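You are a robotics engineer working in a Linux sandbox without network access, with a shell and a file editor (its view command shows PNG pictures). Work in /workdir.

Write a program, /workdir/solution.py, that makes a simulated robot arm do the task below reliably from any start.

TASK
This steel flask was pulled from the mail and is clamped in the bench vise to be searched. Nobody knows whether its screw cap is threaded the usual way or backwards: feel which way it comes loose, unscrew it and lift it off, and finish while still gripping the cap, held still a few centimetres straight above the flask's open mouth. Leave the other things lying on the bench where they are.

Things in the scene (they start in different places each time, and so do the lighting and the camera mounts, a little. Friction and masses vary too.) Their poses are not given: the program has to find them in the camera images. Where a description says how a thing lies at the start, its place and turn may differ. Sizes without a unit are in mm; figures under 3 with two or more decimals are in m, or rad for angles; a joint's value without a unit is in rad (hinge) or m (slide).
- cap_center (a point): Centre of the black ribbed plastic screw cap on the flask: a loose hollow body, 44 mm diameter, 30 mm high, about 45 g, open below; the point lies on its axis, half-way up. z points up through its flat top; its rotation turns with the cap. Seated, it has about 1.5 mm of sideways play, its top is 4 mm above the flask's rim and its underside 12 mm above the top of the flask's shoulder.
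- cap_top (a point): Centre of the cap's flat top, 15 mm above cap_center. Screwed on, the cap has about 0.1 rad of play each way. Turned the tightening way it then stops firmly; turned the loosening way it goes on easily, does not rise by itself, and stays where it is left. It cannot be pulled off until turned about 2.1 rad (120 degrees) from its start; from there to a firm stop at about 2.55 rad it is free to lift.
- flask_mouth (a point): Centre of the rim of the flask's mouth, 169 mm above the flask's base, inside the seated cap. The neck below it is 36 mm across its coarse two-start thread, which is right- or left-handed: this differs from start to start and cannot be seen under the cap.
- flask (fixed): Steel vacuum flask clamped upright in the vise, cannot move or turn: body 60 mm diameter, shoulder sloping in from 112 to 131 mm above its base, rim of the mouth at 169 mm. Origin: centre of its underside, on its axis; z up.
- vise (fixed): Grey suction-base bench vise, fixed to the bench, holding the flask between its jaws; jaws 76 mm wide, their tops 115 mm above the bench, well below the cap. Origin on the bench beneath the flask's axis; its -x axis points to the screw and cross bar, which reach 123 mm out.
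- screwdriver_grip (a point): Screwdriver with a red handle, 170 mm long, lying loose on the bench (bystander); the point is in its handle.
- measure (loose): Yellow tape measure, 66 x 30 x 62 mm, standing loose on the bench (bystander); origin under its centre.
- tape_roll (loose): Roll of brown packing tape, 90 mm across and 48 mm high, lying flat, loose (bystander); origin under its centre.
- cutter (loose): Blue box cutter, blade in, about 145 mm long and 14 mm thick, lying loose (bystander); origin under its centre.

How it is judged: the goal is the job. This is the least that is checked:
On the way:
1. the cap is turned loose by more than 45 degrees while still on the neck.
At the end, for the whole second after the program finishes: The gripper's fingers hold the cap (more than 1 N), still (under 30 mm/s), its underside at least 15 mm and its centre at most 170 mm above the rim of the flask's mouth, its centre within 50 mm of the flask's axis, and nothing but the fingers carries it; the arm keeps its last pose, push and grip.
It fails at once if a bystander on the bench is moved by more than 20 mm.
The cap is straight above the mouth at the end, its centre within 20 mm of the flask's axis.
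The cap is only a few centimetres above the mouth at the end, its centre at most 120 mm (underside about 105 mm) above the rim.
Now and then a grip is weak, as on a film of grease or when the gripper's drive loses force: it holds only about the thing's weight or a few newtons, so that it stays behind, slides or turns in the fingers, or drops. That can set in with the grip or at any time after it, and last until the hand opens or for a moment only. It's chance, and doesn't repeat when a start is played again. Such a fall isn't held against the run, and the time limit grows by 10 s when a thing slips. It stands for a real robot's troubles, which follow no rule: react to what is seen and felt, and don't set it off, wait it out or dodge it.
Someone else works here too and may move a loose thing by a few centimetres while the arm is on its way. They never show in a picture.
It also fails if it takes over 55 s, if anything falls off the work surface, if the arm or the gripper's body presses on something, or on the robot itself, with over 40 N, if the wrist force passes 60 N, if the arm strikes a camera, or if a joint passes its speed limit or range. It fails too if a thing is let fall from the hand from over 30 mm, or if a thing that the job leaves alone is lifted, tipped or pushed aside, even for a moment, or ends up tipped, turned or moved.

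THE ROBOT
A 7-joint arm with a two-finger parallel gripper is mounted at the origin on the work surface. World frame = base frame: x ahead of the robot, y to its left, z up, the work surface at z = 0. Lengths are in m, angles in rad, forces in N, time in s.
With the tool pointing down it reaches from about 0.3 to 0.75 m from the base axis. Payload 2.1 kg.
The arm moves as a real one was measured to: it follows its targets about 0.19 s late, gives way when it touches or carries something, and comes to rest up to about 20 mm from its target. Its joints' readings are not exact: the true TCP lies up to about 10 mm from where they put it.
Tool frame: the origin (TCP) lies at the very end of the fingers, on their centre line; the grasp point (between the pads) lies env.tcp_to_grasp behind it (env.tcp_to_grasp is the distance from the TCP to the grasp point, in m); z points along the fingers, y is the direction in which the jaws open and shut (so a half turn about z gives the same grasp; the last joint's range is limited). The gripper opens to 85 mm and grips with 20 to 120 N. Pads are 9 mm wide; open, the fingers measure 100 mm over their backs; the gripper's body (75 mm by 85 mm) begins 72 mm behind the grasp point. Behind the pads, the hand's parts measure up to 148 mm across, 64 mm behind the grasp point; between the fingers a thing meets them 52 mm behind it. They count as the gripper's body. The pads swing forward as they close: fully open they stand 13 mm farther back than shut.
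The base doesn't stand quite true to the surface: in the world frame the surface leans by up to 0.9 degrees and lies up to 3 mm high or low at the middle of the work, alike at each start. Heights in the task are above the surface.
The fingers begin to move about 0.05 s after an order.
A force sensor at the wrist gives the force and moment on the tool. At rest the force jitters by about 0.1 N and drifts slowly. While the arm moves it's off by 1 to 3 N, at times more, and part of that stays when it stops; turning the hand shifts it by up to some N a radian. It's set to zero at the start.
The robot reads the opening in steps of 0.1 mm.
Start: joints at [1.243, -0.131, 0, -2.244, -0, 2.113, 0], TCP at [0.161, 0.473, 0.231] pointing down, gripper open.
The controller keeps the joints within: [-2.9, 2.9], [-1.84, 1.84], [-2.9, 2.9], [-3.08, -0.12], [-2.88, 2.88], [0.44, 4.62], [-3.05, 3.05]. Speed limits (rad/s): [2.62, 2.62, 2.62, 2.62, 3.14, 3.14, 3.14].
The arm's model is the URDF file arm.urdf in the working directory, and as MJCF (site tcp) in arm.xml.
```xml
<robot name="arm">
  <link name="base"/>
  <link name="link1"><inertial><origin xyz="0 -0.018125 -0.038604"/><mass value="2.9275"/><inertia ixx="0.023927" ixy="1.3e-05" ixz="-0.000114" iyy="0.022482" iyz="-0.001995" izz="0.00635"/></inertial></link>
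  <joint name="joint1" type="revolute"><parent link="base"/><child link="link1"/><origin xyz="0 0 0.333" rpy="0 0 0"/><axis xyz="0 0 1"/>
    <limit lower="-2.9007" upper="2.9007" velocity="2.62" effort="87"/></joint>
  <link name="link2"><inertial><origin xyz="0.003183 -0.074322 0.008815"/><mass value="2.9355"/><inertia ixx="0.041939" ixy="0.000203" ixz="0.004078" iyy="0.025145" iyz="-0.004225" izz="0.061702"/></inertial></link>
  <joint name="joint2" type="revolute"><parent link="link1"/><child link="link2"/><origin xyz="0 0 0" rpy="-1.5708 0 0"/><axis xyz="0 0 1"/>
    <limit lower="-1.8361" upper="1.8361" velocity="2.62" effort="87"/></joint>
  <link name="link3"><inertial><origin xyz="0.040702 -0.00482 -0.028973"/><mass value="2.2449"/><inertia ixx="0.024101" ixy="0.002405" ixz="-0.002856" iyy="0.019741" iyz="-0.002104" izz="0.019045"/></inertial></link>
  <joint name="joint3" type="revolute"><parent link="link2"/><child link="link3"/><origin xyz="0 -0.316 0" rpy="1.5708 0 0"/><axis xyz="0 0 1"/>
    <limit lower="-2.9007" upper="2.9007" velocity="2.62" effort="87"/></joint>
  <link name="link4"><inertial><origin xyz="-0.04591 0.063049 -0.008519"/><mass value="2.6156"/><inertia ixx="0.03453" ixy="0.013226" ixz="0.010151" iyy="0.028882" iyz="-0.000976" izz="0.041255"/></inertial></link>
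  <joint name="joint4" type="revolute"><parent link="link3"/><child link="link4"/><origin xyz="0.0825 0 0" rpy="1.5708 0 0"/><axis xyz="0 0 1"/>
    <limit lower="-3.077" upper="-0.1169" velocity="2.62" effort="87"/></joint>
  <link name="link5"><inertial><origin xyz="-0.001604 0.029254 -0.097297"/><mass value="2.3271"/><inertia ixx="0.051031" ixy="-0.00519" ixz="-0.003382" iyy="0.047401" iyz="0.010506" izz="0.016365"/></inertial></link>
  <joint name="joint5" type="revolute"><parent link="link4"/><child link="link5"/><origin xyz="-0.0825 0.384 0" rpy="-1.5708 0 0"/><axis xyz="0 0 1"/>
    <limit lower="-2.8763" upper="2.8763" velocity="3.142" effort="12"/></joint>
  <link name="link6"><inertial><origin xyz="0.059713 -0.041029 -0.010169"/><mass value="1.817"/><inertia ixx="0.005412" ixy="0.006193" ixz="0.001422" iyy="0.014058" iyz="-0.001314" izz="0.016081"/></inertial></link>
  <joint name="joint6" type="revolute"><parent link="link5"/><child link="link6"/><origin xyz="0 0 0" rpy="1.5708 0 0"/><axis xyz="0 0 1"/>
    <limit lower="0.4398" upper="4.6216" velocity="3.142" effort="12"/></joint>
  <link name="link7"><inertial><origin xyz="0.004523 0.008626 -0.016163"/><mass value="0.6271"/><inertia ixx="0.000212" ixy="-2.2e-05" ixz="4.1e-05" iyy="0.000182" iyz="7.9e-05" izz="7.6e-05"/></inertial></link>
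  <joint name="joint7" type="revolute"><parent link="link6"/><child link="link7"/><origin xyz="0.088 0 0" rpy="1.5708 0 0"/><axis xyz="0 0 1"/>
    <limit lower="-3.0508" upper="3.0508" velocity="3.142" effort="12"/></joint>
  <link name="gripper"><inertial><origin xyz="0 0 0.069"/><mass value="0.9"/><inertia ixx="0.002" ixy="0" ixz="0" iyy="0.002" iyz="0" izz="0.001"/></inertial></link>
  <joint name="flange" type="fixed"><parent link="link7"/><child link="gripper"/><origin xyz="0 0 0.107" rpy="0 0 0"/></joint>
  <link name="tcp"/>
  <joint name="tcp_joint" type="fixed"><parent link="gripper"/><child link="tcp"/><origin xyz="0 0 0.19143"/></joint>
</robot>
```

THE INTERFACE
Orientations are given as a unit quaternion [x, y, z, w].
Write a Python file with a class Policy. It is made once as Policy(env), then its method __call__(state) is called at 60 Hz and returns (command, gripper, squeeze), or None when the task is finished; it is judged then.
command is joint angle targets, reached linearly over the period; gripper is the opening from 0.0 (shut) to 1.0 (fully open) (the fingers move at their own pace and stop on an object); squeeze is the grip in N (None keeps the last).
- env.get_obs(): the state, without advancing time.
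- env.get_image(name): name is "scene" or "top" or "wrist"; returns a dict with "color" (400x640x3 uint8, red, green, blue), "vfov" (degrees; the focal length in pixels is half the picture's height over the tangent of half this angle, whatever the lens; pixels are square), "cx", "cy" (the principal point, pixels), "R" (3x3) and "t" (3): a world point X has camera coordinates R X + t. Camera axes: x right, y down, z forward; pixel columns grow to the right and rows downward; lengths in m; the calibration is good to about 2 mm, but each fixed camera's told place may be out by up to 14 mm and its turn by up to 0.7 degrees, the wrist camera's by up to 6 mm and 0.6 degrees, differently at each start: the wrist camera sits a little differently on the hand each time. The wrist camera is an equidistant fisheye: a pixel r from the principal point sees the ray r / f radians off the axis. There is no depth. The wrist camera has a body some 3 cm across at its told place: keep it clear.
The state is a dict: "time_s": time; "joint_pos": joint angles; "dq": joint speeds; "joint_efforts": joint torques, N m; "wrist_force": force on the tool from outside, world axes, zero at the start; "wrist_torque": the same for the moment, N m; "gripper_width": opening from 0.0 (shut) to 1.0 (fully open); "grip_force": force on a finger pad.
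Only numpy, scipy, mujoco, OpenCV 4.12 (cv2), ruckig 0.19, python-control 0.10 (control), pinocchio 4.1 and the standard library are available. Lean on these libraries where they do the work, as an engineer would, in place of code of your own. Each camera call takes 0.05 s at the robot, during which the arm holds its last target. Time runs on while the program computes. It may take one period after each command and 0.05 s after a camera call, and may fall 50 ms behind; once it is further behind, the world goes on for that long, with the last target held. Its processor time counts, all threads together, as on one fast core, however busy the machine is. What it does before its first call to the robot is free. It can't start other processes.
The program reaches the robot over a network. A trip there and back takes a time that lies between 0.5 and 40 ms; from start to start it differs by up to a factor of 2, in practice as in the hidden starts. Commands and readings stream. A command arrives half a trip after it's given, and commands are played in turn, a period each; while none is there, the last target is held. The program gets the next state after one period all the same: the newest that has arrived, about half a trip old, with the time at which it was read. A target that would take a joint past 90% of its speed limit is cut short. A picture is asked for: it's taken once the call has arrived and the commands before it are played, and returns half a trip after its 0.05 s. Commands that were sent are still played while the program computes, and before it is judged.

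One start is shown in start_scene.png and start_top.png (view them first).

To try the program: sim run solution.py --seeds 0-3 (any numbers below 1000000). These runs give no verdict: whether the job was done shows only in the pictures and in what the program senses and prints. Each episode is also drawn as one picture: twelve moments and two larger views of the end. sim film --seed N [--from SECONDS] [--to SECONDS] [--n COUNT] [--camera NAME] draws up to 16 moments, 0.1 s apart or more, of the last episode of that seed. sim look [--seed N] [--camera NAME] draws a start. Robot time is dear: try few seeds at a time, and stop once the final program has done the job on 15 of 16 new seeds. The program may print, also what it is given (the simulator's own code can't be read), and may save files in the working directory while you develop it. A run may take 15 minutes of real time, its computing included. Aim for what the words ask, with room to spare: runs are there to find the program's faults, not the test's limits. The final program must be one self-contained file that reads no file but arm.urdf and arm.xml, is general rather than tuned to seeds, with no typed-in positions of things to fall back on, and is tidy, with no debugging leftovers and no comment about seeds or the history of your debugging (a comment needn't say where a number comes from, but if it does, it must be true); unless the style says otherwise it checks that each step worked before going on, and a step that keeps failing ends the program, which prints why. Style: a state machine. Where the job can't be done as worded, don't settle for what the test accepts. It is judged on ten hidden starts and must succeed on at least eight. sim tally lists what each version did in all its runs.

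View /workdir/start_scene.png

View /workdir/start_top.png

```bash
cd /workdir; ls -la; cat arm.xml; sim --help; sim run --help; sim look --help; sim film --help; nproc
```

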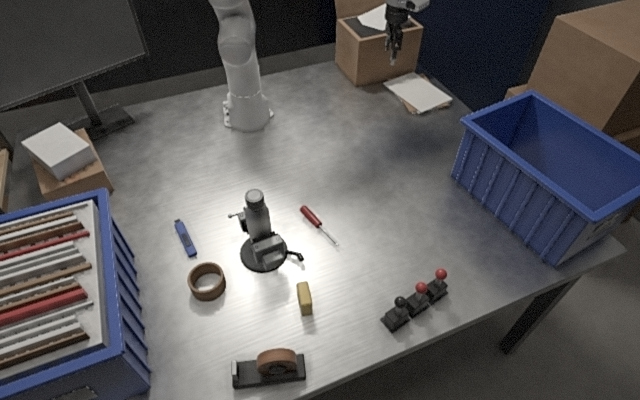

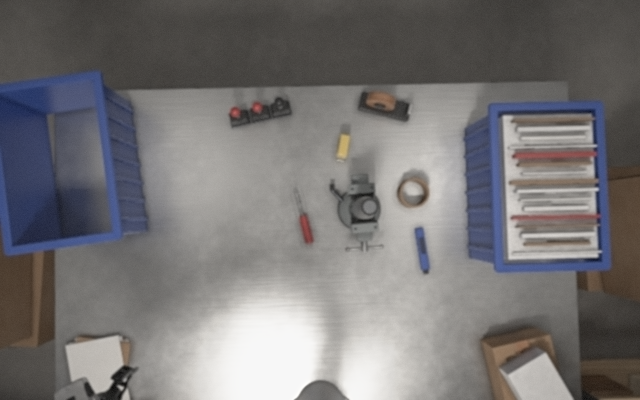

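```text
total 688
drwxr-xr-x  3 agent agent   4096 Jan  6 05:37 .
drwxr-xr-x 23 root  root    4096 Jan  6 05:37 ..
-rw-r--r--  1 agent agent   3549 Jan  1  1970 arm.urdf
-rw-r--r--  1 agent agent   2519 Jan  1  1970 arm.xml
drwxr-xr-x  2 agent agent   4096 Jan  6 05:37 pics
-rw-r--r--  1 agent agent 384382 Jan  1  1970 start_scene.png
-rw-r--r--  1 agent agent 297447 Jan  1  1970 start_top.png
<mujoco model="arm">
  <compiler angle="radian" eulerseq="XYZ"/>
  <worldbody>
    <body name="link1" pos="0 0 0.333" euler="0 0 0">
      <joint name="joint1" axis="0 0 1" range="-2.9007 2.9007" armature="0.14"/>
      <inertial pos="0 -0.018125 -0.038604" mass="2.9275" fullinertia="0.023927 0.022482 0.00635 1.3e-05 -0.000114 -0.001995"/>
      <body name="link2" pos="0 0 0" euler="-1.5708 0 0">
        <joint name="joint2" axis="0 0 1" range="-1.8361 1.8361" armature="0.252"/>
        <inertial pos="0.003183 -0.074322 0.008815" mass="2.9355" fullinertia="0.041939 0.025145 0.061702 0.000203 0.004078 -0.004225"/>
        <body name="link3" pos="0 -0.316 0" euler="1.5708 0 0">
          <joint name="joint3" axis="0 0 1" range="-2.9007 2.9007" armature="0.127"/>
          <inertial pos="0.040702 -0.00482 -0.028973" mass="2.2449" fullinertia="0.024101 0.019741 0.019045 0.002405 -0.002856 -0.002104"/>
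          <body name="link4" pos="0.0825 0 0" euler="1.5708 0 0">
            <joint name="joint4" axis="0 0 1" range="-3.077 -0.1169" armature="0.0602"/>
            <inertial pos="-0.04591 0.063049 -0.008519" mass="2.6156" fullinertia="0.03453 0.028882 0.041255 0.013226 0.010151 -0.000976"/>
            <body name="link5" pos="-0.0825 0.384 0" euler="-1.5708 0 0">
              <joint name="joint5" axis="0 0 1" range="-2.8763 2.8763" armature="0.0346"/>
              <inertial pos="-0.001604 0.029254 -0.097297" mass="2.3271" fullinertia="0.051031 0.047401 0.016365 -0.00519 -0.003382 0.010506"/>
              <body name="link6" pos="0 0 0" euler="1.5708 0 0">
                <joint name="joint6" axis="0 0 1" range="0.4398 4.6216" armature="0.0386"/>
                <inertial pos="0.059713 -0.041029 -0.010169" mass="1.817" fullinertia="0.005412 0.014058 0.016081 0.006193 0.001422 -0.001314"/>
                <body name="link7" pos="0.088 0 0" euler="1.5708 0 0">
                  <joint name="joint7" axis="0 0 1" range="-3.0508 3.0508" armature="0.025"/>
                  <inertial pos="0.004523 0.008626 -0.016163" mass="0.6271" fullinertia="0.000212 0.000182 7.6e-05 -2.2e-05 4.1e-05 7.9e-05"/>
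                  <body name="gripper" pos="0 0 0.107" euler="0 0 0">
                    <inertial pos="0 0 0.069" mass="0.9" diaginertia="0.002 0.002 0.001"/>
                    <site name="tcp" pos="0 0 0.19143"/>
                  </body>
                </body>
              </body>
            </body>
          </body>
        </body>
      </body>
    </body>
  </worldbody>
</mujoco>usage: sim [-h] {run,look,film,tally} ...

positional arguments:
  {run,look,film,tally}

options:
  -h, --help            show this help message and exit
usage: sim run [-h] [--seeds SEEDS] [--film] program

positional arguments:
  program

options:
  -h, --help     show this help message and exit
  --seeds SEEDS
  --film
usage: sim look [-h] [--seed SEED] [--camera CAMERA]

options:
  -h, --help       show this help message and exit
  --seed SEED
  --camera CAMERA
usage: sim film [-h] [--seed SEED] [--from START] [--to STOP] [--n N]
                [--camera CAMERA]

options:
  -h, --help       show this help message and exit
  --seed SEED
  --from START
  --to STOP
  --n N
  --camera CAMERA
4
```

```bash
cd /workdir; for s in 1 2 3 4 5 6; do sim look --seed $s; done; sim look --seed 1 --camera wrist; ls -la pics; which python python3; python3 -c "import cv2, mujoco, ruckig, pinocchio; print('ok')"
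```

```text
picture: /workdir/pics/look_1.png
picture: /workdir/pics/look_2.png
picture: /workdir/pics/look_3.png
picture: /workdir/pics/look_4.png
picture: /workdir/pics/look_5.png
picture: /workdir/pics/look_6.png
picture: /workdir/pics/look_7.png
total 2532
drwxr-xr-x 2 agent agent   4096 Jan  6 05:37 .
drwxr-xr-x 3 agent agent   4096 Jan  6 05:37 ..
-rw-r--r-- 1 agent agent 375784 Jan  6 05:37 look_1.png
-rw-r--r-- 1 agent agent 367065 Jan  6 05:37 look_2.png
-rw-r--r-- 1 agent agent 366714 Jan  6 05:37 look_3.png
-rw-r--r-- 1 agent agent 379294 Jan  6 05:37 look_4.png
-rw-r--r-- 1 agent agent 377289 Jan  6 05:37 look_5.png
-rw-r--r-- 1 agent agent 373243 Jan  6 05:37 look_6.png
-rw-r--r-- 1 agent agent 329694 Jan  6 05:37 look_7.png
/bin/python
/bin/python3
ok
```

```bash
cd /workdir; python -c "
import cv2,numpy as np
I=[cv2.imread(f'pics/look_{i}.png') for i in range(1,8)]
print([i.shape for i in I])
cv2.imwrite('m.png',np.vstack([np.hstack(I[0:2]),np.hstack(I[2:4]),np.hstack(I[4:6])]))"
```

View /workdir/m.png

View /workdir/pics/look_7.png

```text
[(400, 640, 3), (400, 640, 3), (400, 640, 3), (400, 640, 3), (400, 640, 3), (400, 640, 3), (400, 640, 3)]
```

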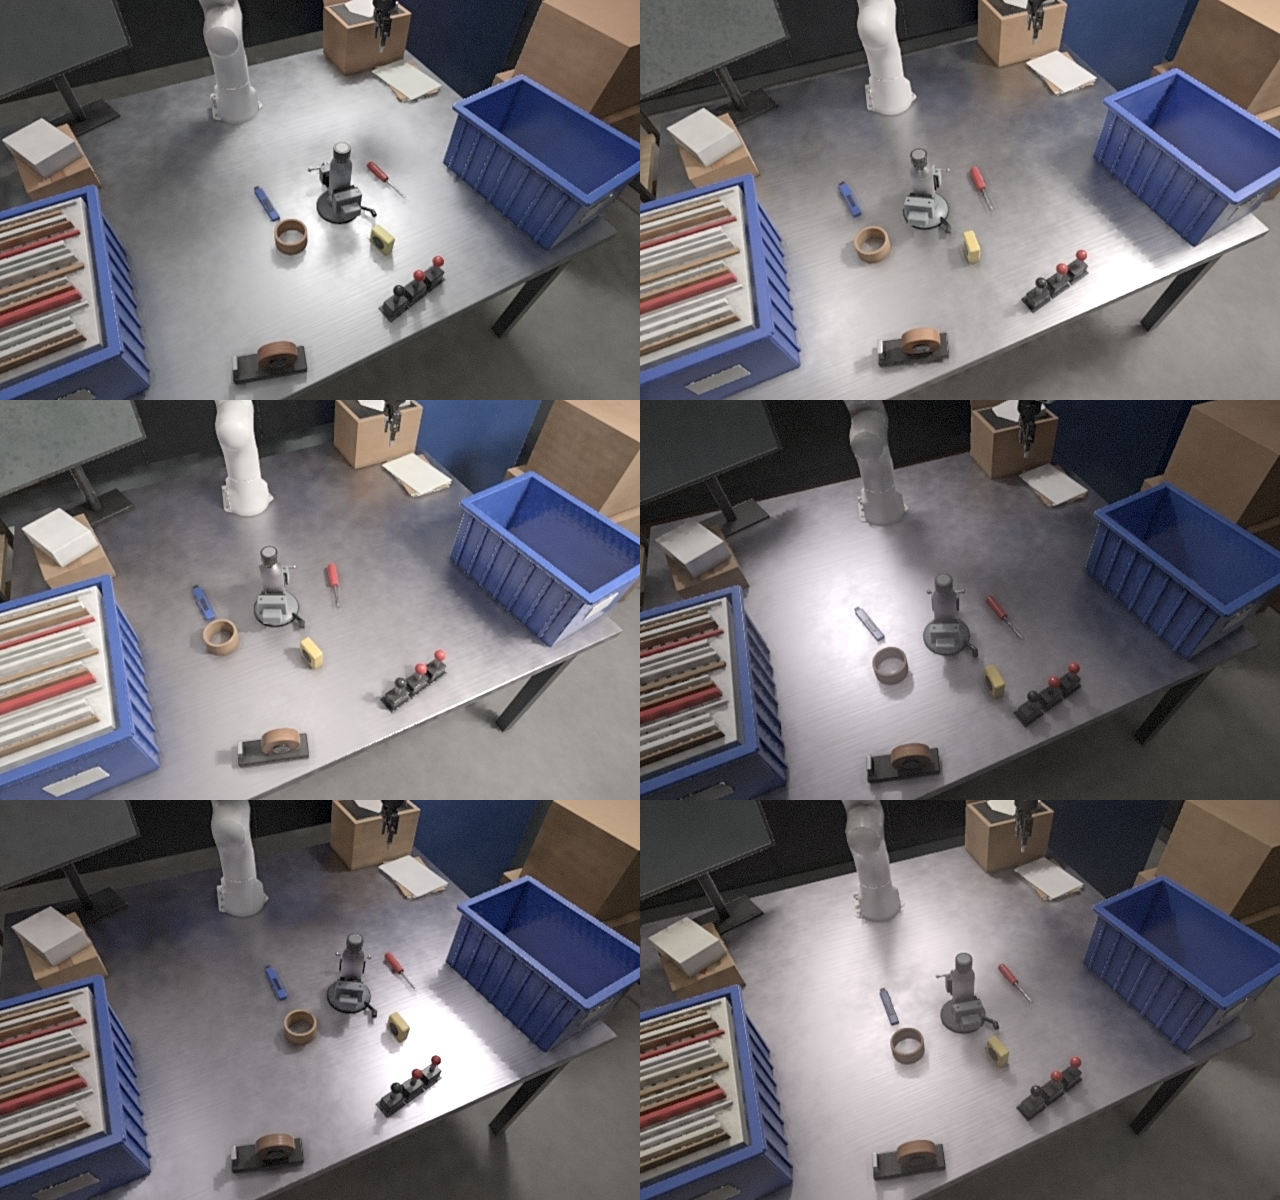

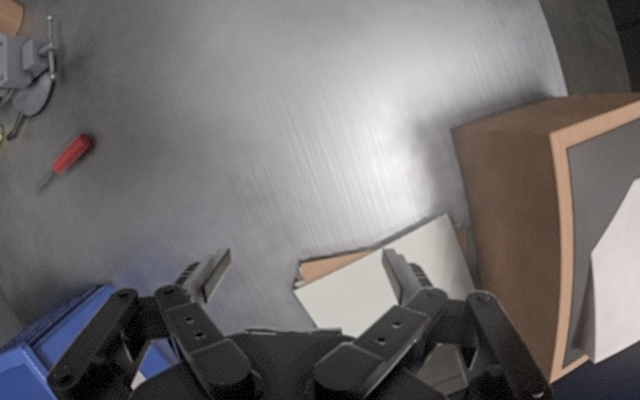

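```bash
cd /workdir; mkdir -p data; cat > probe0.py <<'E'
import numpy as np, pickle, time, os
class Policy:
    def __init__(s, env):
        s.env=env
    def __call__(s, st):
        d={n:s.env.get_image(n) for n in ('scene','top','wrist')}
        d['st']=st
        k=len([f for f in os.listdir('/workdir/data') if f.startswith('s0_')])
        pickle.dump(d,open(f'/workdir/data/s0_{k}_{int(time.time()*1e3)%100000}.pkl','wb'))
        np.set_printoptions(precision=4,suppress=True)
        print(k,s.env.tcp_to_grasp, st)
        for n in ('scene','top','wrist'):
            i=d[n]; print(n,i['vfov'],i['cx'],i['cy'],-i['R'].T@i['t'],i['R'].ravel(), i.keys())
        return None
E
sim run probe0.py --seeds 0-3; ls data
```

```bash
cd /workdir; for s in 1 2 3 4 5 6 7 8 9 10 11 12; do sim look --seed $s --camera top; done | awk '{print $2}' > l.txt; python -c "
import cv2,numpy as np
I=[cv2.resize(cv2.imread(f.strip())[110:330,200:440],None,fx=2,fy=2,interpolation=cv2.INTER_CUBIC) for f in open('l.txt')]
cv2.imwrite('m.png',np.vstack([np.hstack(I[i:i+4]) for i in (0,4,8)]))"
```

View /workdir/m.png

```text
seed 0: ran (1.47 s)
  peaks (forces smoothed over 0.04 s; joint_speed as a share of its limit): {'wrist_N': 0.05, 'joint_speed': 0.0}
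  printed:
    3 0.0187 {'time_s': 0.0, 'joint_pos': array([ 1.243 , -0.1222,  0.    , -2.243 , -0.    ,  2.1128,  0.    ]), 'dq': array([-0.0034, -0.0013, -0.0026, -0.0001,  0.0014,  0.0054,  0.0005]), 'joint_efforts': array([ -0.3871, -27.974 ,  -0.5034,  23.7843,   0.6726,   2.5865,
            -0.0355]), 'wrist_force': array([0., 0., 0.]), 'wrist_torque': array([-0.0029, -0.0019, -0.0044]), 'grip_force': 0.0, 'gripper_width': 1.0004215456674472}
    scene 51.77937905499692 318.71889083935923 194.10010344882315 [ 1.2366 -0.2511  0.9673] [ 0.399   0.9169  0.0076  0.6992 -0.2989 -0.6494 -0.5932  0.2644 -0.7604] dict_keys(['color', 'vfov', 'cx', 'cy', 'R', 't'])
    top 50.346001453394656 313.1085982432783 205.3484274873594 [0.5654 0.0116 1.294 ] [-0.0131 -0.9999 -0.0043 -0.9987  0.0133 -0.0502  0.0502  0.0037 -0.9987] dict_keys(['color', 'vfov', 'cx', 'cy', 'R', 't'])
    wrist 65.70646984690485 321.9222866985691 199.71403480424112 [0.1334 0.4097 0.3995] [-0.9468  0.3218 -0.0009  0.3121  0.9192  0.24    0.0781  0.227  -0.9708] dict_keys(['color', 'vfov', 'cx', 'cy', 'R', 't'])
seed 1: ran (1.46 s)
  peaks (forces smoothed over 0.04 s; joint_speed as a share of its limit): {'wrist_N': 0.05, 'joint_speed': 0.0}
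  printed:
    1 0.0187 {'time_s': 0.0, 'joint_pos': array([ 1.243 , -0.1222,  0.    , -2.243 , -0.    ,  2.1128, -0.    ]), 'dq': array([-0.003 , -0.0001,  0.0037,  0.0028,  0.0018,  0.0029,  0.0015]), 'joint_efforts': array([ -0.3825, -27.9399,  -0.487 ,  23.825 ,   0.703 ,   2.5996,
            -0.036 ]), 'wrist_force': array([0., 0., 0.]), 'wrist_torque': array([ 0.0044, -0.01  ,  0.003 ]), 'grip_force': 0.0, 'gripper_width': 1.0004215456674472}
    scene 51.77937905499692 318.71889083935923 194.10010344882315 [ 1.2423 -0.2699  0.9211] [ 0.4278  0.9038  0.0111  0.6756 -0.3116 -0.6682 -0.6005  0.2933 -0.7439] dict_keys(['color', 'vfov', 'cx', 'cy', 'R', 't'])
    top 50.346001453394656 313.1085982432783 205.3484274873594 [0.5382 0.0251 1.3091] [-0.02   -0.9997 -0.0132 -0.9979  0.0208 -0.0606  0.0609  0.012  -0.9981] dict_keys(['color', 'vfov', 'cx', 'cy', 'R', 't'])
    wrist 65.70646984690485 321.9222866985691 199.71403480424112 [0.1334 0.4097 0.3995] [-0.9468  0.3218 -0.0009  0.3121  0.9192  0.24    0.0781  0.227  -0.9708] dict_keys(['color', 'vfov', 'cx', 'cy', 'R', 't'])
seed 2: ran (1.46 s)
  peaks (forces smoothed over 0.04 s; joint_speed as a share of its limit): {'wrist_N': 0.05, 'joint_speed': 0.0}
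  printed:
    0 0.0187 {'time_s': 0.0, 'joint_pos': array([ 1.243 , -0.1222,  0.    , -2.243 , -0.    ,  2.1128,  0.    ]), 'dq': array([ 0.0019,  0.0012,  0.0021, -0.0025,  0.0014,  0.0012,  0.0004]), 'joint_efforts': array([ -0.3877, -27.9712,  -0.538 ,  23.7839,   0.6819,   2.5888,
            -0.0724]), 'wrist_force': array([0., 0., 0.]), 'wrist_torque': array([ 0.0011,  0.0057, -0.0031]), 'grip_force': 0.0, 'gripper_width': 1.0004215456674472}
    scene 51.77937905499692 318.71889083935923 194.10010344882315 [ 1.2531 -0.2384  0.945 ] [ 0.3884  0.9215 -0.0073  0.6991 -0.2998 -0.6492 -0.6004  0.247  -0.7606] dict_keys(['color', 'vfov', 'cx', 'cy', 'R', 't'])
    top 50.346001453394656 313.1085982432783 205.3484274873594 [0.5568 0.0381 1.3232] [ 0.0135 -0.9998  0.0175 -0.9981 -0.0146 -0.0595  0.0597 -0.0166 -0.9981] dict_keys(['color', 'vfov', 'cx', 'cy', 'R', 't'])
    wrist 65.70646984690485 321.9222866985691 199.71403480424112 [0.1334 0.4097 0.3995] [-0.9468  0.3218 -0.0009  0.3121  0.9192  0.24    0.0781  0.227  -0.9708] dict_keys(['color', 'vfov', 'cx', 'cy', 'R', 't'])
seed 3: ran (1.46 s)
  peaks (forces smoothed over 0.04 s; joint_speed as a share of its limit): {'wrist_N': 0.05, 'joint_speed': 0.0}
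  printed:
    2 0.0187 {'time_s': 0.0, 'joint_pos': array([ 1.243 , -0.1222, -0.    , -2.243 , -0.    ,  2.1128,  0.    ]), 'dq': array([ 0.0002,  0.0019, -0.0005, -0.0017, -0.0002, -0.0016,  0.    ]), 'joint_efforts': array([ -0.353 , -27.9567,  -0.5202,  23.7528,   0.681 ,   2.6086,
            -0.0289]), 'wrist_force': array([0., 0., 0.]), 'wrist_torque': array([-0.0029, -0.004 , -0.0062]), 'grip_force': 0.0, 'gripper_width': 1.0004215456674472}
    scene 51.77937905499692 318.71889083935923 194.10010344882315 [ 1.255  -0.252   0.9468] [ 0.3946  0.9188 -0.0054  0.6991 -0.304  -0.6472 -0.5963  0.2516 -0.7623] dict_keys(['color', 'vfov', 'cx', 'cy', 'R', 't'])
    top 50.346001453394656 313.1085982432783 205.3484274873594 [0.5689 0.0218 1.3222] [ 0.0236 -0.9997 -0.011  -0.9994 -0.0233 -0.0262  0.0259  0.0116 -0.9996] dict_keys(['color', 'vfov', 'cx', 'cy', 'R', 't'])
    wrist 65.70646984690485 321.9222866985691 199.71403480424112 [0.1334 0.4097 0.3995] [-0.9468  0.3218 -0.0009  0.3121  0.9192  0.24    0.0781  0.227  -0.9708] dict_keys(['color', 'vfov', 'cx', 'cy', 'R', 't'])
4 run
s0_0_1032.pkl
s0_1_1248.pkl
s0_2_1375.pkl
s0_3_1969.pkl
```

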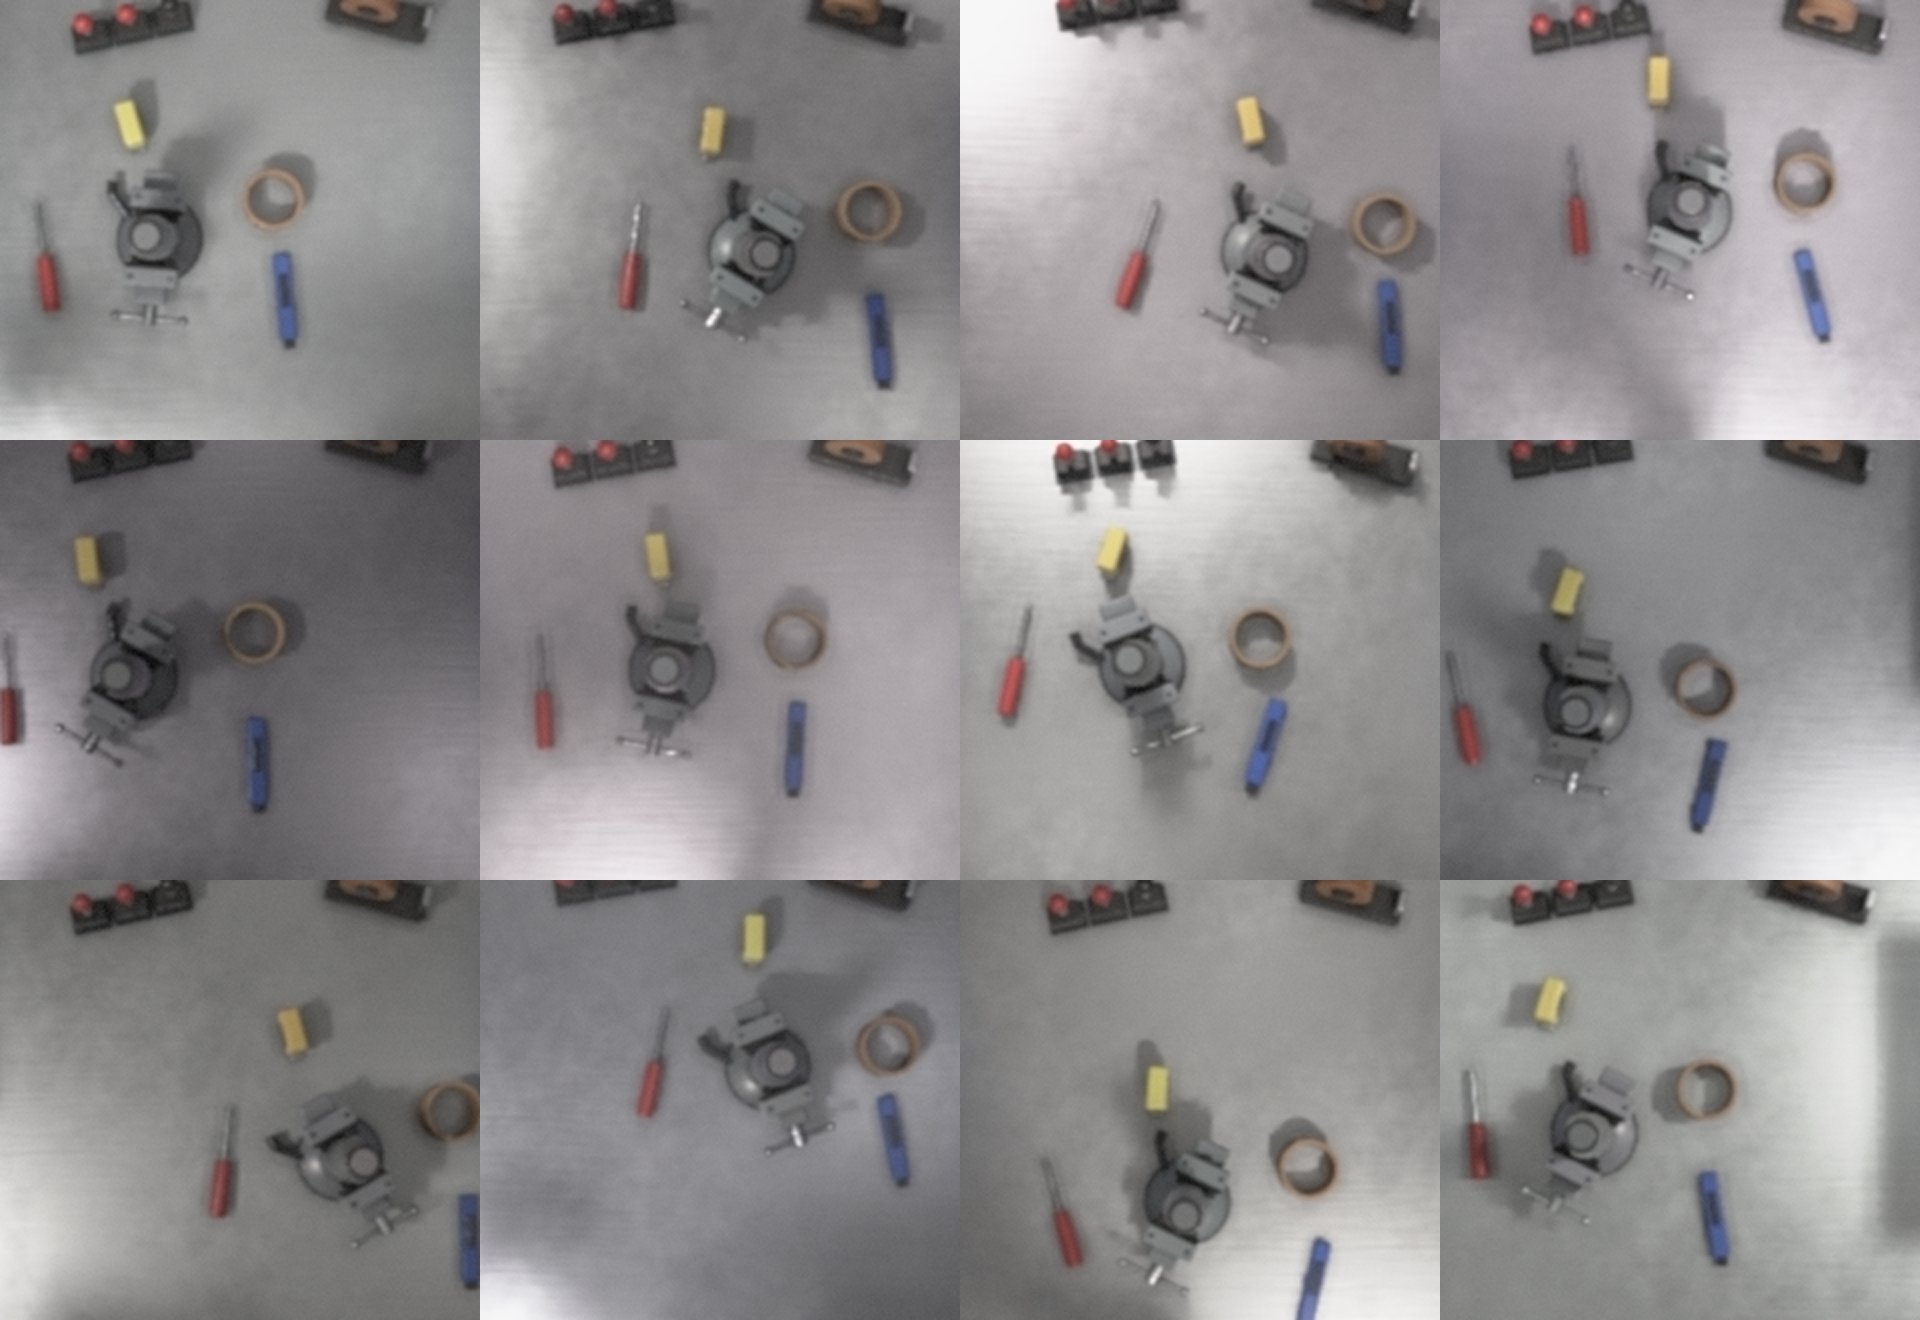

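```bash
cd /workdir; cat > v0.py <<'E'
import cv2,numpy as np,pickle,glob
from scipy.ndimage import map_coordinates
def proj(im,X,fish=False):
    c=X@im['R'].T+im['t']; f=200/np.tan(np.radians(im['vfov'])/2)
    if fish:
        r=np.hypot(c[...,0],c[...,1]); k=np.arctan2(r,c[...,2])/np.maximum(r,1e-9)
    else: k=1/c[...,2]
    return np.stack([im['cx']+f*k*c[...,0],im['cy']+f*k*c[...,1]],-1)
if __name__=='__main__':
  rows=[]
  for f in sorted(glob.glob('data/s0_*')):
    d=pickle.load(open(f,'rb'))
    a=np.linspace(0,2*np.pi,24,endpoint=False); ring=np.stack([np.cos(a),np.sin(a),0*a],-1)
    xs,ys=np.meshgrid(np.arange(.3,.75,.002),np.arange(-.3,.3,.002))
    G=np.stack([xs,ys,0*xs+.24],-1).reshape(-1,3)
    im=d['top']; g=im['color'].astype(np.float32).mean(2); g=np.log(g+10)
    def S(r):
        p=proj(im,G[:,None]+r*ring); return map_coordinates(g,[p[...,1],p[...,0]],order=1)
    df=S(.014)-S(.021); sc=df.mean(1)-df.std(1); b=G[sc.argmax()]; print(f,b,sc.max())
    r=[]
    for n in('top','scene'):
        u,v=proj(d[n],b).astype(int); c=cv2.resize(d[n]['color'][v-30:v+70,u-50:u+50,::-1],None,fx=5,fy=5,interpolation=cv2.INTER_CUBIC)
        cv2.circle(c,(252,152),2,(0,0,255),-1); r.append(c)
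    rows.append(np.vstack(r))
  cv2.imwrite('m.png',np.hstack(rows))
E
python v0.py
```

View /workdir/m.png

```text
data/s0_0_1032.pkl [ 0.544 -0.056  0.24 ] 0.24770501
data/s0_1_1248.pkl [0.55 0.14 0.24] 0.2962682
data/s0_2_1375.pkl [ 0.514 -0.084  0.24 ] 0.32482678
data/s0_3_1969.pkl [ 0.582 -0.064  0.24 ] 0.20442614
```

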